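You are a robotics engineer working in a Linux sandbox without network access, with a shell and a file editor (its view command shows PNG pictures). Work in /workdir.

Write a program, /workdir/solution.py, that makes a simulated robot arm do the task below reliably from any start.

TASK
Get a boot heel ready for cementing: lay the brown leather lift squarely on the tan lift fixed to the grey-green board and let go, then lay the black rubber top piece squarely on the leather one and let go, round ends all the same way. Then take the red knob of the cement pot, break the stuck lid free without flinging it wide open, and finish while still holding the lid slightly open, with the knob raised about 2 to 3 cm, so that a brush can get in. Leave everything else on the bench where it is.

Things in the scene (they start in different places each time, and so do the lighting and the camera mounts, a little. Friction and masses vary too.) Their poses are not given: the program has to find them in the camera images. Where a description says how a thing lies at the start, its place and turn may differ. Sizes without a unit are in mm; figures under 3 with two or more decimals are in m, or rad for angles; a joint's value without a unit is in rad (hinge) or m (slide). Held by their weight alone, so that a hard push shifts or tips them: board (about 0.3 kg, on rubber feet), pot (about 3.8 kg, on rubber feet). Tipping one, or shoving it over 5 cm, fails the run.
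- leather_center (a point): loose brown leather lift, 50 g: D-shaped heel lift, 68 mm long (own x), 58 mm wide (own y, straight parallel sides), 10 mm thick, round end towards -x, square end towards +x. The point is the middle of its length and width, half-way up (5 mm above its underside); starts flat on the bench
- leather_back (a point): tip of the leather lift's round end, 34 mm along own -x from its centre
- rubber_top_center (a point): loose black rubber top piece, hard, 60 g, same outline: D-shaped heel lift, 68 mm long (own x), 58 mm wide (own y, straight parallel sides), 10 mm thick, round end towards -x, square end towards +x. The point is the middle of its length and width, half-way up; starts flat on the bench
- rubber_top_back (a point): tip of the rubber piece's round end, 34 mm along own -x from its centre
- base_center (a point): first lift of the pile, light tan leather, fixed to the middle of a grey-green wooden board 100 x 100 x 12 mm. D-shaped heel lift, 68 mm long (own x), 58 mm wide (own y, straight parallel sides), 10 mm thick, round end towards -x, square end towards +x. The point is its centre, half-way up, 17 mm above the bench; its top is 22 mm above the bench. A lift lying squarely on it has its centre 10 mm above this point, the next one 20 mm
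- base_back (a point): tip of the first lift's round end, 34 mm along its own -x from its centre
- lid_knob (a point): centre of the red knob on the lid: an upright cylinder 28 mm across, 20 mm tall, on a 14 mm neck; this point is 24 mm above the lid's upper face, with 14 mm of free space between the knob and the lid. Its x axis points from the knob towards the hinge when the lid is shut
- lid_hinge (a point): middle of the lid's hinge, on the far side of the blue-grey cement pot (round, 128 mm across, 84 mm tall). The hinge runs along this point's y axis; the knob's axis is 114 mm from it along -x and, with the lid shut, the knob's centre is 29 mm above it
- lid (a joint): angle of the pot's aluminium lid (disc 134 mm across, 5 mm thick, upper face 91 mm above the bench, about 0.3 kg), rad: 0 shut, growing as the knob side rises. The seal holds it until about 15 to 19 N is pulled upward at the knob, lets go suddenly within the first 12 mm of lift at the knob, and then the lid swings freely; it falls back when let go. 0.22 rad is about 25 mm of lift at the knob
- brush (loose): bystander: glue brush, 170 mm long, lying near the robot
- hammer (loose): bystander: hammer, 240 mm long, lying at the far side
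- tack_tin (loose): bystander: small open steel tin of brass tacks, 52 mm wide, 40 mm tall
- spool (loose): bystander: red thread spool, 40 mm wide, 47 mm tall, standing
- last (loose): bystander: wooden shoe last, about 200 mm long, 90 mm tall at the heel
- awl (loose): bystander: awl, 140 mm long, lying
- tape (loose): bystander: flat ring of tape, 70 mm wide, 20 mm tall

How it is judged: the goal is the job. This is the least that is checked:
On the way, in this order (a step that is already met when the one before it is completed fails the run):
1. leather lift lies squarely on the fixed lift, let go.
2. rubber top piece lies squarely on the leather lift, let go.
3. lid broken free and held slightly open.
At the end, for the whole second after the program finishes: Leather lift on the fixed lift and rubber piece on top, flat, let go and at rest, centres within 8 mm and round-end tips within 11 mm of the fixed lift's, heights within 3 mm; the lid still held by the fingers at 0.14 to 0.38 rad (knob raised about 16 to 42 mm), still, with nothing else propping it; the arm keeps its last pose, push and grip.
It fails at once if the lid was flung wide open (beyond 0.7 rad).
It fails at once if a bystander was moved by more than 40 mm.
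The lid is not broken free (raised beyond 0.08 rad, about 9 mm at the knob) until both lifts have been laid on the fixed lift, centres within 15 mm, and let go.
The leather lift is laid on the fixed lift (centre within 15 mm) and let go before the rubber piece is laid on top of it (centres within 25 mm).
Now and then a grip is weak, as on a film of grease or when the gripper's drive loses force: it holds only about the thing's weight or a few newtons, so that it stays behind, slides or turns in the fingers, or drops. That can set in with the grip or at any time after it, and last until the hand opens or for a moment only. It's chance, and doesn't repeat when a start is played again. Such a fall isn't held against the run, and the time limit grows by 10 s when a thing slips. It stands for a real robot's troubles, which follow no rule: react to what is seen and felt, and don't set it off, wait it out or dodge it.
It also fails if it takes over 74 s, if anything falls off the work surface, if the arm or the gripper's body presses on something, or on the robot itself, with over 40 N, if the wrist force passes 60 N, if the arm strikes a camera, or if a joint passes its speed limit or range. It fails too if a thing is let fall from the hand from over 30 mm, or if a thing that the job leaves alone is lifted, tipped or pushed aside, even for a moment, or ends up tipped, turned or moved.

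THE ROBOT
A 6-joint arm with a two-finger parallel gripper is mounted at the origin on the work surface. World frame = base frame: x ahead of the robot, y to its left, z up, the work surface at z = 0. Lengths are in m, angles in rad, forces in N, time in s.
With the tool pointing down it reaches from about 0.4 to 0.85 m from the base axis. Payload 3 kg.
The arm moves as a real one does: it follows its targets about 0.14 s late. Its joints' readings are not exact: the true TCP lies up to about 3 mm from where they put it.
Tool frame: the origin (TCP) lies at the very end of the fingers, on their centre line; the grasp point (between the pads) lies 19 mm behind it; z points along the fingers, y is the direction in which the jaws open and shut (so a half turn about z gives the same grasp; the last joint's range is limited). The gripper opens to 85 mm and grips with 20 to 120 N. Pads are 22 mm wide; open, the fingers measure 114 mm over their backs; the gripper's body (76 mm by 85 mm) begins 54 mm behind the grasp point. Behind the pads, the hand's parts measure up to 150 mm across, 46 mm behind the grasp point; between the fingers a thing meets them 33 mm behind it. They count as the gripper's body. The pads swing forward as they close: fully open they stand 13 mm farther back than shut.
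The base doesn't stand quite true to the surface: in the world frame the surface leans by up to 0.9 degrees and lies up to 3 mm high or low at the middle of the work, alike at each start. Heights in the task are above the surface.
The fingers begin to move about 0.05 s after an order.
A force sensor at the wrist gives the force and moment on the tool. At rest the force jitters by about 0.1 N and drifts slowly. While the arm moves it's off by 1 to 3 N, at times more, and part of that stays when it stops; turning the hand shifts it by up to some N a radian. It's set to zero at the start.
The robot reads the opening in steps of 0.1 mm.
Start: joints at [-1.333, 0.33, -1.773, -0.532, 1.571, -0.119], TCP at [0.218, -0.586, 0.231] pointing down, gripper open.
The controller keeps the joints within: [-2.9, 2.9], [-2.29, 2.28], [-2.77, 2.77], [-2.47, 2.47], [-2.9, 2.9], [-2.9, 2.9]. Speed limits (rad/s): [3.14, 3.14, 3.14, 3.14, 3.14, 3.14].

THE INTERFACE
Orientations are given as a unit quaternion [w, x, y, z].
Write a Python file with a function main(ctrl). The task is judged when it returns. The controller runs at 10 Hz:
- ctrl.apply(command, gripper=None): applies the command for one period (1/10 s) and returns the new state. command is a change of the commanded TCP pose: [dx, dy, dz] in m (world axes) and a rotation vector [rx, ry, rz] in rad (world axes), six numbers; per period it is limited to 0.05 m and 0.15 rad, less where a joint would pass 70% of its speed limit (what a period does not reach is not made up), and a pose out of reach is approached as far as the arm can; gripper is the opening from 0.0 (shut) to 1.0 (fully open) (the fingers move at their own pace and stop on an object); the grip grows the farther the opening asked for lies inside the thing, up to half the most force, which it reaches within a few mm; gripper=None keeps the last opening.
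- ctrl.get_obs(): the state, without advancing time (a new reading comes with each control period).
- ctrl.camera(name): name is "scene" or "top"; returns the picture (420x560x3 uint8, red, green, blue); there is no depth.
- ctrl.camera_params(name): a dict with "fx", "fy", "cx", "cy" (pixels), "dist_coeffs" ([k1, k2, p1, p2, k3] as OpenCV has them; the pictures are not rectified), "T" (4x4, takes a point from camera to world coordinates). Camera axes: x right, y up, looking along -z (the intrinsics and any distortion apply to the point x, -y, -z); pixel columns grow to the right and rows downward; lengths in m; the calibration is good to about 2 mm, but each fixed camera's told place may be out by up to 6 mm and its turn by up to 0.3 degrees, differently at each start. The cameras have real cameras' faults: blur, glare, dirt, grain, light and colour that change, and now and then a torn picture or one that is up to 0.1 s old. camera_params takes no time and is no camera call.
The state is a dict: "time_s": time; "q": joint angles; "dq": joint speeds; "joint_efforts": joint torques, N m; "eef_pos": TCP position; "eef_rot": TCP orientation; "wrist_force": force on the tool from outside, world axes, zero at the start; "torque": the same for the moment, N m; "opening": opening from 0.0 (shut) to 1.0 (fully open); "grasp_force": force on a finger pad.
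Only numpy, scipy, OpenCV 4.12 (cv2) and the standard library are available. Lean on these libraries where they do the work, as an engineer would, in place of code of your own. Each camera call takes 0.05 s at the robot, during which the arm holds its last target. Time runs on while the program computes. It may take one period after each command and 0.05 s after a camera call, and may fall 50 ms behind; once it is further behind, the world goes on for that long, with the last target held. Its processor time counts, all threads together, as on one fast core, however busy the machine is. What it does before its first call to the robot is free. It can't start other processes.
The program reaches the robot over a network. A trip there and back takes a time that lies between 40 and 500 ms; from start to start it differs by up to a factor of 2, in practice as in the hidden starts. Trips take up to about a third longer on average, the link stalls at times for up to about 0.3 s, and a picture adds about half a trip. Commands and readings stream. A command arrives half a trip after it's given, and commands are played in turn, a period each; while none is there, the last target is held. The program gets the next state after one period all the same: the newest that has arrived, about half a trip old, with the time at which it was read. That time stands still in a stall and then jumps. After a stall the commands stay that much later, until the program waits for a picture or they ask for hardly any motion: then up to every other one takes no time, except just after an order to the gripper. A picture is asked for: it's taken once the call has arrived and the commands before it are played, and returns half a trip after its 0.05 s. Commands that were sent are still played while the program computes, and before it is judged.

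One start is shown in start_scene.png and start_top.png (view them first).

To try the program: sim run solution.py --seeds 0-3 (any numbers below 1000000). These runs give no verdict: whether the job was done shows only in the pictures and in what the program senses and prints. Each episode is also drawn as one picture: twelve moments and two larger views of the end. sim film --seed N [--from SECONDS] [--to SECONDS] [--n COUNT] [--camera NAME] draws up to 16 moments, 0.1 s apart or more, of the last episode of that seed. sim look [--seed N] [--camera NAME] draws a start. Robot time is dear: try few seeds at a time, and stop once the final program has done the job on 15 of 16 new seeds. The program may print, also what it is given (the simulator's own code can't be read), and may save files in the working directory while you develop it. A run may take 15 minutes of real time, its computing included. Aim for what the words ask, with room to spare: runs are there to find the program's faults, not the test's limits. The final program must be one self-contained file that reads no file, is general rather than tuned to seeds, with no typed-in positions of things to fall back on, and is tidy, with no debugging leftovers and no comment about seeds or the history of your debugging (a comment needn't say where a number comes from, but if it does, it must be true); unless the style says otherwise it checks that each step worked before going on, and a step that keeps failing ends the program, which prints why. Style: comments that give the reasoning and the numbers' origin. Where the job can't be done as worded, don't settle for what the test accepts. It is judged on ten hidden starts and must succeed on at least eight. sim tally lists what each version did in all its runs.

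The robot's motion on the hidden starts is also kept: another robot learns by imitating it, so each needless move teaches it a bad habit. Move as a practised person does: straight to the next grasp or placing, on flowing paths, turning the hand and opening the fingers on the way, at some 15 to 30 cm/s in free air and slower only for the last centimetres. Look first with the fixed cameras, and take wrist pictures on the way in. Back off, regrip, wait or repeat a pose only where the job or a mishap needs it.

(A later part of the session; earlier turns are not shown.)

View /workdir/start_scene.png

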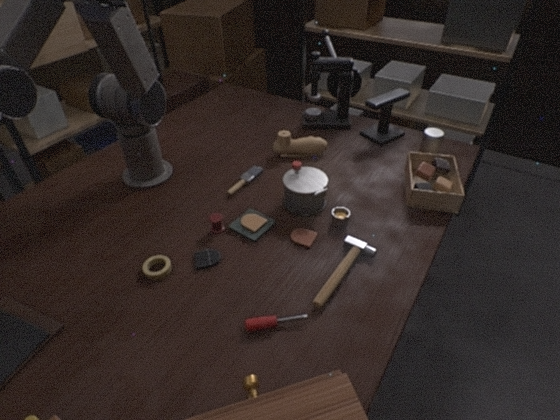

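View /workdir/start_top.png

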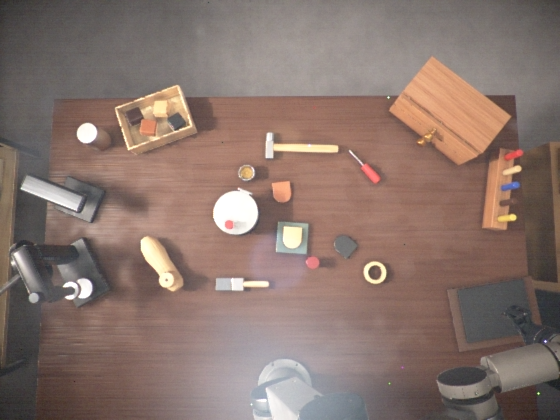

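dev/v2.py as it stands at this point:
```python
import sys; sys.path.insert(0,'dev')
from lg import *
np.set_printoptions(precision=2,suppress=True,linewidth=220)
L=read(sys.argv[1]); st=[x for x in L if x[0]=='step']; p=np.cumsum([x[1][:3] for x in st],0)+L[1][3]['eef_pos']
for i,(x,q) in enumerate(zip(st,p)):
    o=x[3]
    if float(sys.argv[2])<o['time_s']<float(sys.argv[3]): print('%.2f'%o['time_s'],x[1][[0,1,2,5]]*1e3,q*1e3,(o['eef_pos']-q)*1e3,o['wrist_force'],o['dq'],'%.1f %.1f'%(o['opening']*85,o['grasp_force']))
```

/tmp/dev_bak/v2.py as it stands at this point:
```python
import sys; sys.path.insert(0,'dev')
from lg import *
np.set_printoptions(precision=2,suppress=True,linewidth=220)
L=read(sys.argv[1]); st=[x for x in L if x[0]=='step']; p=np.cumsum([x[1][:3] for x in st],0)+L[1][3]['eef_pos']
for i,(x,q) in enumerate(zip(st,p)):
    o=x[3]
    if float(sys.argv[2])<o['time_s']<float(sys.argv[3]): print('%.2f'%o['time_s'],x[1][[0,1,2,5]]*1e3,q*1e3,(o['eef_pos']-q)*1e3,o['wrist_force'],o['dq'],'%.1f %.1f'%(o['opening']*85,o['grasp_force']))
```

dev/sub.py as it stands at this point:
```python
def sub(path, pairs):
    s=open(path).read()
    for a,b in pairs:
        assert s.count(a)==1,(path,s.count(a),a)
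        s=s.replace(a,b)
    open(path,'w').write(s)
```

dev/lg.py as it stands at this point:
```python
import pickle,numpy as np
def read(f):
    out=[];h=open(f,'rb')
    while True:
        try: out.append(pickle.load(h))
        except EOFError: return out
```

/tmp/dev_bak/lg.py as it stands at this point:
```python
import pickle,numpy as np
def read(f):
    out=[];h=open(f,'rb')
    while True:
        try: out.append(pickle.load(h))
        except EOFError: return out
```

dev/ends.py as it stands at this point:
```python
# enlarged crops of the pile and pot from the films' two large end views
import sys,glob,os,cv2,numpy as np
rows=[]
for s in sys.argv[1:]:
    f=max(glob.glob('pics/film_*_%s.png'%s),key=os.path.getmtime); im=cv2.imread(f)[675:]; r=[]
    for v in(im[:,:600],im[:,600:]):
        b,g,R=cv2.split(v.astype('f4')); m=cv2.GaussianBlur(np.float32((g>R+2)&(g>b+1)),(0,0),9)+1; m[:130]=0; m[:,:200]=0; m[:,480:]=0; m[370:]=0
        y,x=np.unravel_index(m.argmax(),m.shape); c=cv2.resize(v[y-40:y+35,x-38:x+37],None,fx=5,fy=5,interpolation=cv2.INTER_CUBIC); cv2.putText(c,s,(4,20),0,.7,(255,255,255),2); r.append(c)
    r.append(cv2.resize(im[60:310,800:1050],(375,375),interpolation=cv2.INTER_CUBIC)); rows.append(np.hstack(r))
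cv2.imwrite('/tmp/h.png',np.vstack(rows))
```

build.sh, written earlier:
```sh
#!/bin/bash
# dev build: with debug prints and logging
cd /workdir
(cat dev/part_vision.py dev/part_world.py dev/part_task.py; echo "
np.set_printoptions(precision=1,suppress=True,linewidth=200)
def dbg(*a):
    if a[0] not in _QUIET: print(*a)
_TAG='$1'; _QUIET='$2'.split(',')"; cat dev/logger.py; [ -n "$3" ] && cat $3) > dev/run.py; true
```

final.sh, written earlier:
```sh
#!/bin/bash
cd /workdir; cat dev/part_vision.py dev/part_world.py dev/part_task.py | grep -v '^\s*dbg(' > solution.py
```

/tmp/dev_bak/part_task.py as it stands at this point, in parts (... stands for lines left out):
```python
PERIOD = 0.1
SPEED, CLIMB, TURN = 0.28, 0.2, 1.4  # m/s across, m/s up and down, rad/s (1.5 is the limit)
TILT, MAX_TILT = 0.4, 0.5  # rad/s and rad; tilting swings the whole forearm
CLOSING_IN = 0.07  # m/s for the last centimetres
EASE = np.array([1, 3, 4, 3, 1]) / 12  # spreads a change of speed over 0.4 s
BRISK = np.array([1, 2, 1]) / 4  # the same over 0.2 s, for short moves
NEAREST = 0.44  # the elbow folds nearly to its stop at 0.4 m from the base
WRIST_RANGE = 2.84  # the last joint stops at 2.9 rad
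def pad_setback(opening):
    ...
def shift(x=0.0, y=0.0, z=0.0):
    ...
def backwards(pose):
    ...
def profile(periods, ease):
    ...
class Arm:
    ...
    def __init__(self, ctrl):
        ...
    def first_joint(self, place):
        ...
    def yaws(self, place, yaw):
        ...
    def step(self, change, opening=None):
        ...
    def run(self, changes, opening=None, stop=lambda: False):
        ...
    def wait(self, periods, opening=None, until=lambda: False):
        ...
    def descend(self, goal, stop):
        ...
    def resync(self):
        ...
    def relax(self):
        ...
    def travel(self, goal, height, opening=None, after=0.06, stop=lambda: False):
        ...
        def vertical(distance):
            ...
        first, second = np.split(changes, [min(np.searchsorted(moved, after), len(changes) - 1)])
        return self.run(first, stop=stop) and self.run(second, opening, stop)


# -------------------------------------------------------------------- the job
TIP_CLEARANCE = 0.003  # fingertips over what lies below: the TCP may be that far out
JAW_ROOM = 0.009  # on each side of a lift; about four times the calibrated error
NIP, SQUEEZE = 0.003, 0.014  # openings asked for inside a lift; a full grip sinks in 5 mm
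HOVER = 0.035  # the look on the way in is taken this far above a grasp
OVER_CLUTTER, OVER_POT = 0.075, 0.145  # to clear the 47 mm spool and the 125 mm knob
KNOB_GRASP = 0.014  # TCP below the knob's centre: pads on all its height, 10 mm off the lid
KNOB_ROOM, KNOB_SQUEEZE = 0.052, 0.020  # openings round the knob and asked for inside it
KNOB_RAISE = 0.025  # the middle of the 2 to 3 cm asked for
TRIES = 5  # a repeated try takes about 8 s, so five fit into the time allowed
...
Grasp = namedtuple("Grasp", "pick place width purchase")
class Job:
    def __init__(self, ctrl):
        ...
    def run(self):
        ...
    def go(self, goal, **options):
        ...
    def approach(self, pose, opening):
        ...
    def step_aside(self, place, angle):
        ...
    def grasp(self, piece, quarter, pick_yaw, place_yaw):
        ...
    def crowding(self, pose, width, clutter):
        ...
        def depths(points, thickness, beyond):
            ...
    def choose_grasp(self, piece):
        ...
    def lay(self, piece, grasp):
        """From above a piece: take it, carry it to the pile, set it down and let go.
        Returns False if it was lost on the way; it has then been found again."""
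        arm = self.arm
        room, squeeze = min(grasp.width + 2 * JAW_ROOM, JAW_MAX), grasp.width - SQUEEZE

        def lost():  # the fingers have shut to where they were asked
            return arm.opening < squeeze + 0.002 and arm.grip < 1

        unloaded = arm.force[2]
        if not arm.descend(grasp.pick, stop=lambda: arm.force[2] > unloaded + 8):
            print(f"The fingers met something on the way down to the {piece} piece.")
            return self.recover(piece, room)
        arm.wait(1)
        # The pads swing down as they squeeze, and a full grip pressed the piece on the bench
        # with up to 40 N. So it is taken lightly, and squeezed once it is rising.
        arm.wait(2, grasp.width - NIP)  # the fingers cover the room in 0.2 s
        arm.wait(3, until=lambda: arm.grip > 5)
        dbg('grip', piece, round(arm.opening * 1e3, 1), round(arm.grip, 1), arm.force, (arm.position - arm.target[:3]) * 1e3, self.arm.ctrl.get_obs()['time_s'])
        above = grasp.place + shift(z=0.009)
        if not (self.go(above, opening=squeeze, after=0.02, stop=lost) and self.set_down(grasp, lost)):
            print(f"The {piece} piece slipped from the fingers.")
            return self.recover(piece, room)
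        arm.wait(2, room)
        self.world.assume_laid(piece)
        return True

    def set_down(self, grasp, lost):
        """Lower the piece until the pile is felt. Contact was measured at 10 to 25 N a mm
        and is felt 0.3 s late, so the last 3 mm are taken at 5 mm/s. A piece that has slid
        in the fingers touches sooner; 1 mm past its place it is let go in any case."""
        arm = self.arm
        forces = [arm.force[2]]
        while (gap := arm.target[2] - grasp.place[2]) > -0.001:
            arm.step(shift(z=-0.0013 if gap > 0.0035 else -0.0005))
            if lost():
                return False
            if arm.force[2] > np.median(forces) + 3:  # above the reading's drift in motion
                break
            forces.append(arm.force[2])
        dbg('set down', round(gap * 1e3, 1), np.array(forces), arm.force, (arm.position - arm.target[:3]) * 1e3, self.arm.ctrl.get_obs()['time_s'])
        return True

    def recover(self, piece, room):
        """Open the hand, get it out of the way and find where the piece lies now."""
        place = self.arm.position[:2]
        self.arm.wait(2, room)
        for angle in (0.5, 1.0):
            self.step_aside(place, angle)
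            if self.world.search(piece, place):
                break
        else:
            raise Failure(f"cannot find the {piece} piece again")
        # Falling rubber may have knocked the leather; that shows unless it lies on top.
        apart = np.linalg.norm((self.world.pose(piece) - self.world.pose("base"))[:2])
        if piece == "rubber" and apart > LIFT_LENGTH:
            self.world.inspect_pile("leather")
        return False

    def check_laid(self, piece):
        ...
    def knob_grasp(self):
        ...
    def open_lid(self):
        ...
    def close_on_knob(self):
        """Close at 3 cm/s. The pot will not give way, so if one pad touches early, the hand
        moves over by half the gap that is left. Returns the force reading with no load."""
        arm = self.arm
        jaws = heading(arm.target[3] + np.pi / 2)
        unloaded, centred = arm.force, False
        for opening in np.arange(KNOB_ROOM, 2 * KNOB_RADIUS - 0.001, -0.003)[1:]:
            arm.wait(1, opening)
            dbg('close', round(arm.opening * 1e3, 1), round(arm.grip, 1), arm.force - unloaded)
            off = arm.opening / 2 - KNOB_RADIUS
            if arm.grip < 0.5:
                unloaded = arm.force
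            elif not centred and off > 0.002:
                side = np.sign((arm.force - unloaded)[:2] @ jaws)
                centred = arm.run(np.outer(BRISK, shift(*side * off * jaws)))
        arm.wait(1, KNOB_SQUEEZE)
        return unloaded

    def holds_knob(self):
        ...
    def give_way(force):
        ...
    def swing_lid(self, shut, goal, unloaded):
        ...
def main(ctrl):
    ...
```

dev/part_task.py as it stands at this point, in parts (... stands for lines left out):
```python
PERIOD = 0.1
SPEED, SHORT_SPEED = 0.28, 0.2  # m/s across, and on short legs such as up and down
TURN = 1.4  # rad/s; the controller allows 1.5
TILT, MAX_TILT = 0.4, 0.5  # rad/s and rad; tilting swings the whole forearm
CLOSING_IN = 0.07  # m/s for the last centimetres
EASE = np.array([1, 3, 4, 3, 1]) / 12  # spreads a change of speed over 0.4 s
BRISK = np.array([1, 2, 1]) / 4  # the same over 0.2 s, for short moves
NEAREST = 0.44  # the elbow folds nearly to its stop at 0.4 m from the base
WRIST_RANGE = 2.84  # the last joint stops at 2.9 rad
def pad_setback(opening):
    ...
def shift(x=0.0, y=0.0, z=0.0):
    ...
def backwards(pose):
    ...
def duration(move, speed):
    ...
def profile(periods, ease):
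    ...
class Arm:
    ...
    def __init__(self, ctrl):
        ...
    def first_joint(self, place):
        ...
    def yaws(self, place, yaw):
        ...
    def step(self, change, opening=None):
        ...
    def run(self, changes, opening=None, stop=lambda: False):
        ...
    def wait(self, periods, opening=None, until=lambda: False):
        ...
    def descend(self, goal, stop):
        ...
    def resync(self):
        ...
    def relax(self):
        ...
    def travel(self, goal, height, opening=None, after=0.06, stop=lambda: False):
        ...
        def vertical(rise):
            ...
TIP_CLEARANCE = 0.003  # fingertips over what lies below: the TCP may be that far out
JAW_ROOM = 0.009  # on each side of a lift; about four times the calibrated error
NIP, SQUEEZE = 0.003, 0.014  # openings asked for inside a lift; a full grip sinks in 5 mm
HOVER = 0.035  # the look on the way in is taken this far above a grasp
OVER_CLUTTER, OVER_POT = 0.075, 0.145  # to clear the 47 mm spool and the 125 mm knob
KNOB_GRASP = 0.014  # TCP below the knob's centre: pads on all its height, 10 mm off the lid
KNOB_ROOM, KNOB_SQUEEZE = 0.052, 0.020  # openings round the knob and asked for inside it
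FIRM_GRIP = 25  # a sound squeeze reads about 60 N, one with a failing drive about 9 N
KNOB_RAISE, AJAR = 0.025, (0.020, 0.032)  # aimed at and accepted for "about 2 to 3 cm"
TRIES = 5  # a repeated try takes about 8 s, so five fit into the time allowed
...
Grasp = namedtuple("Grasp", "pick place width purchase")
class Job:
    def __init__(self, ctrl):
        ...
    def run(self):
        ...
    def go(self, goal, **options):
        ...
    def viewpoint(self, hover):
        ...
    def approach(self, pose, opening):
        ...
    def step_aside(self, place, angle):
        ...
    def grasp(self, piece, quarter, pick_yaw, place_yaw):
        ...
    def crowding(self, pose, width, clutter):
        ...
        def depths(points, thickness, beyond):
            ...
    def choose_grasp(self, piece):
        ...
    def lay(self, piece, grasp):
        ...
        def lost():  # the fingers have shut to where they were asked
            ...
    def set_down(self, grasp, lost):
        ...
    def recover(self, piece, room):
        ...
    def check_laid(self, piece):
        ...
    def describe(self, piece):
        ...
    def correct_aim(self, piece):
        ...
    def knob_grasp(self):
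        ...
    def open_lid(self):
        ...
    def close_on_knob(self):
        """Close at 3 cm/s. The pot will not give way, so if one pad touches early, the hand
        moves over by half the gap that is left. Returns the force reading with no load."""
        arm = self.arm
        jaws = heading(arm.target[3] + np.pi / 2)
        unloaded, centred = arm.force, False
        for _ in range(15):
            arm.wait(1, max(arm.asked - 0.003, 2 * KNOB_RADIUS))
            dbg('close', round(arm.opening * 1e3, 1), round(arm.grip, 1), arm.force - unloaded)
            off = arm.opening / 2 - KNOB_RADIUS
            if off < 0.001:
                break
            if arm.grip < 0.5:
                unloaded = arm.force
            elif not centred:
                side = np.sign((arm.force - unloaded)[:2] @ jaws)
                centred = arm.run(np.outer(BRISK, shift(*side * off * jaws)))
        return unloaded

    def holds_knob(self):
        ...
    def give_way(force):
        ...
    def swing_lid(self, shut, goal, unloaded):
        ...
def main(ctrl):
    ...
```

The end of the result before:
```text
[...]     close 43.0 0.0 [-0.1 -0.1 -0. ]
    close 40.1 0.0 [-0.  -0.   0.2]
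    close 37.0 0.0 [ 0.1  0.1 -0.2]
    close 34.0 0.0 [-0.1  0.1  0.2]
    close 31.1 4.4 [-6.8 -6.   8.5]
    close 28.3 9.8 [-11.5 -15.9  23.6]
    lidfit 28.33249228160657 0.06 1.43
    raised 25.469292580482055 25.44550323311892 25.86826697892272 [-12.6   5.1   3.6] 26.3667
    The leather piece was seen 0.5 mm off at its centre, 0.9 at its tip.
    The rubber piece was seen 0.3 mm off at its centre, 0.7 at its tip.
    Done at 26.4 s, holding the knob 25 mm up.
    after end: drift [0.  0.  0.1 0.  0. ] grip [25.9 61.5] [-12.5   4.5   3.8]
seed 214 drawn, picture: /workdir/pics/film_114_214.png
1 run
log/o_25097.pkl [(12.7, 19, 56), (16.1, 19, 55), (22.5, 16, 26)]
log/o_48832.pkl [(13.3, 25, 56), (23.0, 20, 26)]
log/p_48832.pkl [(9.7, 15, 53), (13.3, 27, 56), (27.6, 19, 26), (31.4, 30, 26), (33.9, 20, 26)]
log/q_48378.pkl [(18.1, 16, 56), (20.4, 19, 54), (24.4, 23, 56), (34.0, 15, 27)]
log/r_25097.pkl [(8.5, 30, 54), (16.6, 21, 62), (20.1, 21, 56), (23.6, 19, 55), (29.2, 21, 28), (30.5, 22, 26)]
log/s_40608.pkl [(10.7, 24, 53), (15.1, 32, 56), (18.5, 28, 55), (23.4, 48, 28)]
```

```bash
cd /workdir && python3 dev/v2.py log/s_40608.pkl 21.3 26.4; python3 dev/v2.py log/s_40608.pkl 14.4 15.3;  python3 dev/v2.py log/s_40608.pkl 18 18.9; python3 dev/v2.py log/r_25097.pkl 7.9 8.9
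```

```text
21.31 [ 0.    0.   -0.46  0.  ] [471.72 252.37 139.44] [  0.38 -16.5    3.55] [-0.38 -0.15  0.15] [ 0.18  0.12  0.11  0.   -0.   -0.44] 52.0 0.0
21.41 [0. 0. 0. 0.] [471.72 252.37 139.44] [-0.53 -9.45  1.49] [-0.57 -0.56  0.02] [ 0.1   0.09  0.07 -0.   -0.   -0.23] 52.0 0.0
21.79 [-0.08  0.04 -1.75  0.11] [471.64 252.41 137.69] [-0.83 -1.42  1.37] [ 0.15 -0.72  0.58] [ 0.01  0.01  0.01 -0.   -0.   -0.01] 52.0 0.0
21.89 [-0.15  0.09 -5.25  0.21] [471.49 252.5  132.44] [-0.24 -0.91  6.52] [ 0.19 -0.63  0.54] [ 0.01  0.04  0.   -0.06  0.   -0.  ] 52.0 0.0
21.98 [-0.08  0.04 -7.    0.11] [471.41 252.54 125.44] [ 0.88 -0.3  12.29] [ 0.34 -0.6   0.12] [ 0.    0.1   0.   -0.14  0.   -0.  ] 52.0 0.0
22.09 [ 0.  0. -7.  0.] [471.41 252.54 118.44] [ 3.08  0.74 16.02] [ 0.98 -0.62  0.84] [ 0.    0.17 -0.03 -0.23  0.   -0.  ] 52.0 0.0
22.19 [ 0.  0. -7.  0.] [471.41 252.54 111.44] [ 2.47  0.6  15.96] [ 0.04 -1.01 -0.13] [ 0.    0.2  -0.08 -0.25  0.   -0.  ] 52.0 0.0
22.28 [ 0.    0.   -5.25  0.  ] [471.41 252.54 106.19] [ 1.57  0.31 14.07] [-0.18 -0.31 -0.56] [-0.    0.2  -0.07 -0.26 -0.   -0.  ] 52.0 0.0
22.39 [ 0.    0.   -1.75  0.  ] [471.41 252.54 104.44] [0.87 0.05 8.26] [-0.02 -1.1   0.18] [ 0.    0.17 -0.05 -0.21  0.   -0.  ] 52.0 0.0
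22.49 [0. 0. 0. 0.] [471.41 252.54 104.44] [ 0.46 -0.14  3.51] [ 0.13 -0.76  0.38] [-0.    0.09 -0.03 -0.12 -0.   -0.  ] 52.0 0.0
22.59 [0. 0. 0. 0.] [471.41 252.54 104.44] [ 0.27 -0.18  1.46] [ 0.14 -0.97 -0.07] [ 0.    0.03 -0.01 -0.04 -0.   -0.  ] 49.0 0.0
22.69 [0. 0. 0. 0.] [471.41 252.54 104.44] [ 0.18 -0.21  0.89] [ 0.23 -0.71  0.03] [-0.    0.01 -0.   -0.01 -0.    0.  ] 46.0 0.0
22.79 [0. 0. 0. 0.] [471.41 252.54 104.44] [ 0.14 -0.23  0.75] [ 0.11 -0.83  0.02] [ 0.  0. -0. -0. -0. -0.] 43.0 0.0
22.89 [0. 0. 0. 0.] [471.41 252.54 104.44] [ 0.08 -0.25  0.68] [ 0.09 -0.83  0.23] [-0.  0. -0. -0. -0.  0.] 40.1 0.0
22.99 [0. 0. 0. 0.] [471.41 252.54 104.44] [ 0.04 -0.24  0.66] [ 0.15 -0.71 -0.02] [ 0.  0. -0.  0.  0.  0.] 37.0 0.0
23.09 [0. 0. 0. 0.] [471.41 252.54 104.44] [ 0.03 -0.27  0.63] [ 0.03 -0.65  0.15] [ 0. -0. -0.  0.  0. -0.] 34.0 0.0
23.19 [0. 0. 0. 0.] [471.41 252.54 104.44] [-0.07 -0.41  0.55] [-6.81 -6.62  8.62] [ 0. -0. -0.  0.  0. -0.] 31.1 4.4
23.29 [-0.22 -0.32  0.    0.  ] [471.18 252.22 104.44] [ 0.05 -0.47  0.37] [-27.32 -18.    34.17] [-0.  0. -0.  0. -0. -0.] 28.4 15.0
23.39 [-0.45 -0.64  0.    0.  ] [470.74 251.58 104.44] [0.39 0.12 0.27] [-26.04 -18.63  35.26] [ 0. -0. -0. -0.  0.  0.] 28.4 14.9
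23.49 [-0.22 -0.32  0.    0.  ] [470.52 251.26 104.44] [0.45 0.18 0.15] [-18.58 -17.32  27.28] [ 0.    0.   -0.01 -0.02 -0.   -0.  ] 28.3 12.2
23.59 [0. 0. 0. 0.] [470.52 251.26 104.44] [0.19 0.06 0.01] [-11.48 -16.57  23.71] [-0.    0.   -0.01 -0.01  0.   -0.02] 28.3 9.8
23.69 [-0.44 -0.81  1.5   0.  ] [470.08 250.44 105.94] [ 0.51  0.79 -1.55] [ -7.92 -15.67  20.97] [ 0.  0. -0. -0. -0.  0.] 28.3 8.5
23.79 [-0.22 -0.81  1.5   0.  ] [469.85 249.63 107.44] [ 0.43  1.35 -3.34] [ -4.79 -13.79  16.29] [ 0.    0.   -0.01 -0.    0.   -0.  ] 27.7 7.0
23.89 [-0.04 -0.81  1.5   0.  ] [469.82 248.82 108.94] [ 0.27  2.03 -4.63] [  2.74 -12.12   4.86] [-0.   -0.02 -0.02  0.   -0.   -0.  ] 27.4 14.1
23.99 [ 0.23 -0.71  1.5   0.  ] [470.05 248.11 110.44] [-0.16  2.68 -5.03] [ 11.07 -10.69  -7.49] [-0.   -0.04 -0.01  0.04  0.   -0.01] 27.0 23.2
24.09 [ 0.76 -0.64  1.5   0.  ] [470.81 247.47 111.94] [-1.5   3.16 -5.51] [ 12.76  -5.55 -13.  ] [ 0.   -0.05  0.    0.06  0.   -0.02] 26.7 32.9
24.19 [ 0.88 -0.35  1.5   0.  ] [471.69 247.13 113.44] [-3.85  3.12 -6.65] [13.08  3.25 -9.66] [-0.03 -0.07  0.    0.17  0.1  -0.06] 26.3 43.3
24.29 [ 0.91 -0.    1.5   0.  ] [472.59 247.12 114.94] [-6.58  2.65 -8.26] [11.33  5.36 -8.69] [-0.05 -0.07  0.08  0.27  0.13 -0.07] 26.1 53.5
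24.39 [ 0.8   0.12  1.5  -0.  ] [473.39 247.25 116.44] [-7.49  2.44 -9.01] [  9.79   6.06 -12.63] [-0.04 -0.05  0.07  0.2   0.09 -0.04] 25.9 59.6
24.44 [0.72 0.15 1.5  0.  ] [474.12 247.4  117.94] [ -8.15   2.23 -10.12] [  8.47   5.71 -15.19] [-0.03 -0.04  0.05  0.15  0.05 -0.03] 25.9 59.8
24.59 [0.65 0.13 1.5  0.  ] [474.77 247.53 119.44] [ -8.41   2.08 -10.24] [  2.3    3.51 -14.78] [-0.03 -0.04  0.07  0.18  0.06 -0.03] 25.9 60.1
24.69 [ 0.31 -0.02  1.5  -0.  ] [475.09 247.5  120.94] [ -7.99   2.04 -10.1 ] [-6.45  1.21 -9.37] [-0.05 -0.07  0.1   0.21  0.09 -0.02] 25.9 60.7
24.79 [-0.01 -0.18  1.5   0.  ] [475.07 247.33 122.44] [-5.97  2.43 -8.06] [-14.02  -0.22   2.08] [-0.06 -0.07  0.11  0.27  0.13 -0.06] 25.9 61.5
24.89 [-0.37 -0.23  1.5  -0.  ] [474.7  247.1  123.94] [-5.23  2.47 -7.94] [-13.98  -0.15   1.37] [-0.06 -0.06  0.1   0.26  0.12 -0.06] 25.9 61.5
24.99 [-0.35 -0.24  1.5   0.  ] [474.34 246.86 125.44] [-4.71  2.52 -7.89] [-13.29   0.25   1.45] [-0.08 -0.07  0.14  0.36  0.19 -0.1 ] 25.9 61.5
25.09 [-0.34 -0.25  1.5   0.  ] [474.01 246.61 126.94] [-4.23  2.51 -7.62] [-10.24   0.57   1.52] [-0.07 -0.06  0.11  0.29  0.14 -0.08] 25.9 61.4
25.19 [-0.14 -0.27  1.5  -0.  ] [473.87 246.34 128.44] [-3.8   2.41 -7.19] [-3.66  1.71 -0.78] [-0.06 -0.05  0.1   0.24  0.11 -0.07] 25.9 61.3
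25.29 [ 0.17 -0.16  1.11  0.  ] [474.04 246.18 129.55] [-3.43  2.12 -6.07] [-0.24  3.08 -2.91] [-0.07 -0.06  0.12  0.28  0.13 -0.07] 25.9 61.2
25.39 [0.16 0.02 0.56 0.  ] [474.2  246.21 130.11] [-2.68  1.51 -3.93] [-2.59  3.31 -1.32] [-0.07 -0.05  0.12  0.28  0.14 -0.07] 25.9 61.2
25.49 [-0.06  0.14  0.03 -0.  ] [474.15 246.35 130.14] [-1.96  0.97 -2.1 ] [-5.31  4.75 -0.19] [-0.06 -0.02  0.11  0.25  0.13 -0.07] 25.9 61.2
25.59 [-0.26  0.25 -0.09  0.  ] [473.89 246.6  130.06] [-1.55  0.66 -1.3 ] [-6.78  4.47  0.75] [-0.05 -0.01  0.1   0.22  0.12 -0.07] 25.9 61.3
25.69 [-0.38  0.17 -0.32  0.06] [473.51 246.77 129.73] [-1.17  0.53 -0.72] [-6.92  3.79  1.77] [-0.02 -0.    0.05  0.11  0.06 -0.03] 25.9 61.4
25.79 [-0.77  0.34 -0.65  0.13] [472.74 247.11 129.08] [-0.52  0.25 -0.06] [-5.68  3.43  1.69] [ 0. -0. -0.  0.  0. -0.] 25.9 61.4
25.88 [-0.38  0.17 -0.32  0.06] [472.36 247.27 128.76] [-0.14  0.07  0.24] [-5.77  3.51  1.66] [-0. -0. -0.  0. -0. -0.] 25.9 61.4
25.99 [0. 0. 0. 0.] [472.36 247.27 128.76] [0.49 0.15 0.74] [-14.08   0.09   3.2 ] [ 0.    0.    0.   -0.06 -0.03  0.  ] 25.9 61.5
26.09 [0. 0. 0. 0.] [472.36 247.27 128.76] [1.2  0.1  1.17] [-12.44   3.41   3.44] [ 0.   -0.   -0.02 -0.03 -0.    0.01] 25.9 61.5
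14.41 [0. 0. 0. 0.] [522.55  85.87  -0.91] [-0.11 -0.27  3.12] [0.11 0.07 0.03] [ 0.    0.11  0.02 -0.09  0.   -0.  ] 76.0 0.0
14.51 [0. 0. 0. 0.] [522.55  85.87  -0.91] [-0.08 -0.28  1.2 ] [-0.37 -0.11  0.19] [-0.    0.04  0.01 -0.03  0.    0.  ] 76.0 0.0
14.57 [0. 0. 0. 0.] [522.55  85.87  -0.91] [-0.03 -0.27  0.84] [-0.17  0.03  0.36] [ 0.    0.02  0.   -0.01  0.   -0.  ] 70.3 0.0
14.57 [0. 0. 0. 0.] [522.55  85.87  -0.91] [-0.03 -0.27  0.84] [-0.17  0.03  0.36] [ 0.    0.02  0.   -0.01  0.   -0.  ] 70.3 0.0
14.81 [0. 0. 0. 0.] [522.55  85.87  -0.91] [ 0.4  -0.28  1.11] [-17.91  -1.57  26.83] [ 0.  0. -0.  0.  0. -0.] 56.0 47.0
14.91 [0.   0.   1.58 0.  ] [522.55  85.87   0.67] [ 0.41 -0.29 -0.47] [-17.98  -1.6   26.81] [-0.  0.  0. -0. -0.  0.] 56.0 47.0
15.01 [0.   0.   6.33 0.  ] [522.55  85.87   7.  ] [ 0.39 -0.29 -6.81] [-17.99  -1.39  26.78] [-0. -0.  0. -0.  0. -0.] 56.0 47.0
15.10 [ 0.    0.   12.65  0.  ] [522.55  85.87  19.65] [  0.4   -0.27 -19.44] [-17.96  -1.52  26.84] [ 0. -0. -0. -0. -0.  0.] 56.0 47.0
15.21 [ 0.   0.  17.4  0. ] [522.55  85.87  37.05] [  0.96  -0.25 -35.33] [-0.3  -0.19 -0.87] [ 0.   -0.13  0.    0.12  0.   -0.  ] 55.9 46.6
18.01 [ 0.   0.  -0.5  0. ] [ 492.76 -101.     30.3 ] [ 0.24 -0.24  2.95] [ 2.05  0.91 -0.59] [-0.    0.05  0.   -0.05  0.    0.  ] 55.2 63.2
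18.11 [ 0.   0.  -0.5  0. ] [ 492.76 -101.     29.8 ] [ 0.11 -0.25  2.33] [ 2.05  0.87 -0.41] [-0.    0.03 -0.   -0.03  0.    0.  ] 55.2 63.2
18.21 [ 0.   0.  -0.5  0. ] [ 492.76 -101.     29.3 ] [ 0.06 -0.3   2.16] [ 1.94  1.02 -0.55] [-0.    0.02  0.   -0.02 -0.    0.  ] 55.2 63.2
18.31 [ 0.   0.  -0.5  0. ] [ 492.76 -101.     28.8 ] [ 0.1 -0.3  2.2] [-0.04  2.25  5.37] [-0.    0.02 -0.   -0.02  0.    0.  ] 55.2 63.8
18.41 [0. 0. 0. 0.] [ 492.76 -101.     28.8 ] [ 0.25 -0.33  1.97] [-5.52  5.15 14.82] [-0.    0.01  0.   -0.02 -0.   -0.  ] 55.2 64.7
18.51 [0. 0. 0. 0.] [ 492.76 -101.     28.8 ] [ 0.38 -0.35  1.76] [-11.59   7.88  24.53] [-0.    0.01 -0.   -0.02 -0.   -0.  ] 55.2 65.7
18.61 [0.   0.   1.61 0.  ] [ 492.76 -101.     30.41] [-0.   -0.3  -0.75] [1.89 0.85 0.05] [ 0.    0.01  0.    0.    0.   -0.  ] 66.8 0.0
18.71 [0.   0.   6.46 0.  ] [ 492.76 -101.     36.87] [-0.15 -0.22 -7.52] [ 2.02  0.95 -0.01] [ 0.  0. -0. -0. -0. -0.] 75.9 0.0
18.81 [ 0.    0.   12.91  0.  ] [ 492.76 -101.     49.78] [ -0.15  -0.21 -20.43] [1.91 1.05 0.01] [0. 0. 0. 0. 0. 0.] 76.0 0.0
18.83 [ 0.    0.   17.75  0.  ] [ 492.76 -101.     67.53] [ -0.14  -0.23 -38.18] [2.04 0.98 0.06] [-0.  0.  0.  0.  0.  0.] 76.0 0.0
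7.94 [ 0.   0.  -0.5  0. ] [500.15  71.91  23.06] [-0.15 -0.2   4.56] [-0.65 -0.27 -0.29] [ 0.    0.05 -0.   -0.05  0.   -0.  ] 53.6 62.9
8.04 [ 0.   0.  -0.5  0. ] [500.15  71.91  22.56] [-0.38 -0.2   3.52] [-0.69  0.1   0.06] [-0.    0.05 -0.   -0.05  0.   -0.  ] 53.6 62.9
8.14 [ 0.   0.  -0.5  0. ] [500.15  71.91  22.06] [-0.59 -0.18  2.6 ] [-0.71  0.02  0.2 ] [ 0.    0.04  0.   -0.04  0.   -0.  ] 53.6 62.9
8.24 [ 0.   0.  -0.5  0. ] [500.15  71.91  21.56] [-0.74 -0.17  2.12] [-0.51  0.03  0.13] [ 0.    0.03 -0.   -0.03  0.   -0.  ] 53.6 62.9
8.34 [ 0.   0.  -0.5  0. ] [500.15  71.91  21.06] [-0.67 -0.18  2.18] [-4.98  0.22  8.42] [ 0.    0.02  0.   -0.03  0.   -0.  ] 53.6 63.7
8.44 [0. 0. 0. 0.] [500.15  71.91  21.06] [-0.46 -0.17  2.  ] [-9.49 -0.1  16.99] [ 0.    0.01  0.   -0.03 -0.   -0.  ] 53.6 64.7
8.54 [0. 0. 0. 0.] [500.15  71.91  21.06] [-0.29 -0.16  1.85] [-14.56  -0.21  25.71] [-0.    0.01  0.   -0.02  0.    0.  ] 53.6 65.7
8.64 [0.  0.  1.5 0. ] [500.15  71.91  22.56] [-0.38 -0.19 -0.16] [-2.27  0.04 -0.56] [ 0.    0.04  0.    0.    0.   -0.  ] 56.1 0.0
8.74 [0. 0. 6. 0.] [500.15  71.91  28.55] [-0.83 -0.18 -7.11] [-0.57  0.04  0.33] [ 0.    0.01  0.   -0.   -0.    0.  ] 70.1 0.0
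8.84 [ 0.    0.   11.99  0.  ] [500.15  71.91  40.55] [ -0.91  -0.18 -19.26] [-0.64  0.14  0.33] [ 0.  0. -0.  0.  0.  0.] 76.0 0.0
```

```bash
cd /workdir && python3 - <<'EOF'
import sys; sys.path.insert(0,'dev')
from sub import sub
s=open('dev/part_task.py').read()
a=s.index('    def set_down('); b=s.index('    def recover(')
s=s[:a]+'''    def set_down(self, grasp, lost):
        """Lower the piece until the pile is felt, or to 1 mm past its place. Contact was
        measured at some 20 N a mm and is felt 0.3 s late, or later after a stall. Keeping the
        target within 2.4 mm of the height read bounds the force, however late the reading."""
        arm = self.arm
        forces = [arm.force[2]]
        for _ in range(30):
            lead = arm.position[2] - arm.target[2]
            arm.step(shift(z=-np.clip(0.0024 - lead, 0, 0.001)))
            if lost():
                return False
            felt = arm.force[2] > np.median(forces) + 3  # above the reading's drift in motion
            if felt or arm.target[2] < grasp.place[2] - 0.001:
                break
            forces.append(arm.force[2])
        dbg('set down', round((arm.target[2] - grasp.place[2]) * 1e3, 1), np.array(forces), arm.force, (arm.position - arm.target[:3]) * 1e3, self.arm.ctrl.get_obs()['time_s'])
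        return True

'''+s[b:]
open('dev/part_task.py','w').write(s)
sub('dev/part_task.py',[
('''        """Close at 3 cm/s. The pot will not give way, so if one pad touches early, the hand
        moves over by half the gap that is left. Returns the force reading with no load."""''',
'''        """The pot will not give way, and one pad alone presses on it with some 15 N a mm. So
        the fingers slow to 1 cm/s as they near the knob, and if one touches early, the hand
        moves over by half the gap that is left. Returns the force reading with no load."""'''),
('''        for _ in range(15):
            arm.wait(1, max(arm.asked - 0.003, 2 * KNOB_RADIUS))
''','''        for _ in range(20):
            gap = arm.asked - 2 * KNOB_RADIUS
            arm.wait(1, arm.asked - min(max(0.2 * gap, 0.001), gap))
'''),
('NIP, SQUEEZE = 0.003, 0.014','NIP, SQUEEZE = 0.002, 0.014'),
('grasp.place + shift(z=0.009)','grasp.place + shift(z=0.008)'),
])
EOF
cat > dev/inject5.py <<'EOF'

# ---- dev-only fault injection: the knob is aimed at 4 mm further to the side than it was missed by
_kg=Job.knob_grasp
def kg(s):
    p=_kg(s)
    if int(s.world.top.told[0,3]*1e6)%100000!=40608: p[:2]+=.005*heading(p[3]+np.pi/2)
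    return p
Job.knob_grasp=kg
EOF
dev/build.sh t "base,leather,rubber,lid,knob,hover,options,spot,fits,swing" dev/inject5.py; sim run dev/run.py --seeds 213-214;  python3 - <<'EOF'
import sys,glob; sys.path.insert(0,'dev')
from lg import *
for f in sorted(glob.glob('log/t_*')):
    st=[x[3] for x in read(f) if x[0]=='step']; F=np.array([np.linalg.norm(o['wrist_force']) for o in st]); print(f,[(round(st[i]['time_s'],1),round(F[i]),round(st[i]['opening']*85)) for i in range(1,len(F)-1) if F[i]>8 and F[i]==F[max(0,i-8):i+8].max()])
EOF
```

```text
seed 213: ran (30.29 s, 1.18 s of it while the program computed)
  peaks (forces smoothed over 0.04 s; joint_speed as a share of its limit): {'wrist_N': 32.56, 'joint_speed': 0.32}
  printed:
    log /workdir/log/t_54673
    cap [-0.9 -1.4] 0.48
    grip leather 56.4 19.9 [-0.7  0.8  5.6] [ 0.3 -0.3  0.9] 6.3667
    set down -0.2 [-0.6 -1.1 -0.5 -0.1 -0.3 -0.4 -0.6 -0.2 -0.3 -0.1 -0.2 -0.2 -0.1 -0.1 -0.2  1.4] [-4.9  4.5 15.4] [-0.5  0.1  2.1] 10.1583
    cap [-0.4 -0.4] 0.52
    grip rubber 56.5 29.1 [-5.5  2.2 10.9] [ 0.4 -0.4  1. ] 14.1917
    set down -1.3 [-0.4 -0.8 -1.1 -0.6 -0.9 -0.7 -0.7 -0.4 -0.7 -0.5 -0.7 -0.7 -0.4 -0.6 -0.6 -0.6 -0.4 -0.6 -0.6 -0.7 -0.7  1.5] [ 1.5 -0.5  1.4] [-0.5  0.2  1.9] 18.3917
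    cap [0.1 1.4] 0.48
    close 52.0 0.0 [-0.2 -0.   0.2]
    close 47.3 0.0 [-0.1 -0.3  0.1]
    close 43.4 0.0 [ 0.1  0.3 -0.1]
    close 40.3 0.0 [-0.1 -0.1  0.2]
    close 37.9 0.4 [-0.1 -0.7  0.6]
    close 35.9 5.0 [ -4.6 -10.2   8.3]
    close 34.3 1.6 [ 2.3 -2.   1.7]
    close 33.1 1.5 [ 1.8 -2.3  1.5]
    close 32.0 1.7 [ 0.9 -2.5  3.1]
    close 31.1 1.9 [ 0.1 -3.2  3.4]
    close 30.1 3.2 [-1.7 -5.6  5.8]
    close 29.2 5.3 [ -3.8 -10.2   9.6]
    lidfit 23.12732510945565 0.12 2.72
    raised 25.33658133908169 24.447786025096633 25.982728337236534 [ 5.2  4.1 -6.2] 27.525
    The leather piece was seen 3.3 mm off at its centre, 3.2 at its tip.
    The rubber piece was seen 2.5 mm off at its centre, 2.8 at its tip.
    Done at 27.5 s, holding the knob 25 mm up.
    after end: drift [0. 0. 0. 0. 0.] grip [26.  60.9] [ 5.3  2.2 -5.4]
seed 214: ran (31.22 s, 1.44 s of it while the program computed)
  peaks (forces smoothed over 0.04 s; joint_speed as a share of its limit): {'wrist_N': 26.47, 'joint_speed': 0.41}
  printed:
    log /workdir/log/t_40608
    cap [-1.4 -3.4] 0.54
    grip leather 56.5 20.8 [-1.2 -1.2  6.1] [ 0.2 -0.3  0.9] 6.175
    set down -1.5 [-0.8 -0.7 -0.5 -0.5 -0.3 -0.2  0.  -0.3 -0.4 -0.7 -0.7 -0.5 -0.4 -0.6 -0.8 -0.5 -0.3 -0.4  0.1  1.2  1.1] [2.5 0.1 1.1] [-0.9  0.1  1.7] 11.7
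    cap [ 1.6 -2.4] 0.5
    grip rubber 56.7 29.3 [-11.8  -1.7  18.8] [ 0.3 -0.3  1. ] 15.9667
    set down 0.0 [-0.9 -0.  -0.4 -0.6 -0.5 -0.6 -0.6 -0.4 -0.  -0.4 -0.2 -0.2 -0.1 -0.1 -0.2 -0.1  0.5] [-2.5  3.8 10.1] [-0.2 -0.2  2.1] 20.1667
    cap [-0.4  0.1] 0.61
    close 52.0 0.0 [-0.   0.2 -0.8]
    close 47.3 0.0 [-0.   0.2  0.4]
    close 43.5 0.0 [-0.1 -0.4 -0.1]
    close 40.4 0.0 [0.  0.1 0.2]
    close 37.9 0.0 [ 0.   0.1 -0.1]
    close 35.9 0.0 [ 0.  -0.   0.1]
    close 34.3 0.0 [ 0.1 -0.1  0.1]
    close 33.1 1.4 [-2.  -2.   1.6]
    close 32.0 0.0 [ 0.   0.1 -0.2]
    close 31.0 0.0 [ 0.1  0.1 -0.5]
    close 30.0 0.0 [0.  0.  0.3]
    lidfit 25.225763138167352 0.0 1.18
    raised 24.827623359086544 25.10901700504582 25.982728337236534 [-10.6  -2.8   4.2] 28.4417
    The leather piece was seen 0.5 mm off at its centre, 1.0 at its tip.
    The rubber piece was seen 0.5 mm off at its centre, 0.7 at its tip.
    Done at 28.4 s, holding the knob 25 mm up.
    after end: drift [0. 0. 0. 0. 0.] grip [26.  59.3] [-10.5  -3.4   3.6]
seed 213 drawn, picture: /workdir/pics/film_116_213.png
seed 214 drawn, picture: /workdir/pics/film_116_214.png
2 run
log/t_40608.pkl [(16.1, 23, 57), (20.3, 25, 55), (25.2, 15, 32), (26.4, 15, 27), (29.1, 12, 26)]
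log/t_54673.pkl [(10.3, 32, 53), (14.2, 12, 57), (18.6, 22, 56), (24.1, 24, 34)]
```

```bash
cd /workdir && python3 - <<'EOF'
import sys; sys.path.insert(0,'dev')
from sub import sub
sub('dev/part_task.py',[
('''measured at some 20 N a mm and is felt 0.3 s late, or later after a stall. Keeping the
        target within 2.4 mm of the height read bounds the force, however late the reading."""''',
'''measured at some 20 N a mm and is felt 0.3 s late, so the last 3 mm are taken at 5 mm/s.
        A stall makes it later still, so the target may not run far ahead of the height read."""'''),
('''            lead = arm.position[2] - arm.target[2]
            arm.step(shift(z=-np.clip(0.0024 - lead, 0, 0.001)))
''','''            pace, ahead = (0.0013, 0.005) if arm.target[2] > near else (0.0005, 0.003)
            arm.step(shift(z=-np.clip(arm.target[2] - arm.position[2] + ahead, 0, pace)))
'''),
('''        forces = [arm.force[2]]
''','''        forces, near = [arm.force[2]], grasp.place[2] + 0.0035
'''),
])
EOF
dev/final.sh; awk 'length>100{print FNR": "length}' solution.py; grep -n "dbg\|seed" solution.py; grep -n -A20 "def set_down" solution.py; md5sum solution.py; sim run solution.py --seeds 215-218 && python3 dev/ends.py 215 216 217 218
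```

View /tmp/h.png

```text
1056:    def set_down(self, grasp, lost):
1057-        """Lower the piece until the pile is felt, or to 1 mm past its place. Contact was
1058-        measured at some 20 N a mm and is felt 0.3 s late, so the last 3 mm are taken at 5 mm/s.
1059-        A stall makes it later still, so the target may not run far ahead of the height read."""
1060-        arm = self.arm
1061-        forces, near = [arm.force[2]], grasp.place[2] + 0.0035
1062-        for _ in range(30):
1063-            pace, ahead = (0.0013, 0.005) if arm.target[2] > near else (0.0005, 0.003)
1064-            arm.step(shift(z=-np.clip(arm.target[2] - arm.position[2] + ahead, 0, pace)))
1065-            if lost():
1066-                return False
1067-            felt = arm.force[2] > np.median(forces) + 3  # above the reading's drift in motion
1068-            if felt or arm.target[2] < grasp.place[2] - 0.001:
1069-                break
1070-            forces.append(arm.force[2])
1071-        return True
1072-
1073-    def recover(self, piece, room):
1074-        """Open the hand, get it out of the way and find where the piece lies now."""
1075-        place = self.arm.position[:2]
1076-        self.arm.wait(2, room)
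419ce22a68098056227a01fb3a32269d  solution.py
seed 215: ran (30.65 s, 1.7 s of it while the program computed)
  peaks (forces smoothed over 0.04 s; joint_speed as a share of its limit): {'wrist_N': 17.0, 'joint_speed': 0.47}
  printed:
    The leather piece was seen 0.6 mm off at its centre, 0.7 at its tip.
    The rubber piece was seen 0.7 mm off at its centre, 0.7 at its tip.
    Done at 29.3 s, holding the knob 25 mm up.
seed 216: ran (27.23 s, 1.13 s of it while the program computed)
  peaks (forces smoothed over 0.04 s; joint_speed as a share of its limit): {'wrist_N': 18.97, 'joint_speed': 0.58}
  printed:
    The leather piece was seen 1.9 mm off at its centre, 1.9 at its tip.
    The rubber piece was seen 2.7 mm off at its centre, 4.0 at its tip.
    Done at 25.9 s, holding the knob 27 mm up.
seed 217: ran (27.12 s, 1.14 s of it while the program computed)
  peaks (forces smoothed over 0.04 s; joint_speed as a share of its limit): {'wrist_N': 17.96, 'joint_speed': 0.42}
  printed:
    The leather piece was seen 2.7 mm off at its centre, 2.8 at its tip.
    The rubber piece was seen 0.3 mm off at its centre, 0.2 at its tip.
    Done at 25.8 s, holding the knob 22 mm up.
seed 218: ran (27.16 s, 1.17 s of it while the program computed)
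  peaks (forces smoothed over 0.04 s; joint_speed as a share of its limit): {'wrist_N': 20.49, 'joint_speed': 0.43}
  printed:
    The leather piece was seen 1.6 mm off at its centre, 1.6 at its tip.
    The rubber piece was seen 1.9 mm off at its centre, 2.5 at its tip.
    Done at 25.8 s, holding the knob 26 mm up.
seed 215 drawn, picture: /workdir/pics/film_120_215.png
seed 216 drawn, picture: /workdir/pics/film_120_216.png
seed 217 drawn, picture: /workdir/pics/film_120_217.png
seed 218 drawn, picture: /workdir/pics/film_120_218.png
4 run
```

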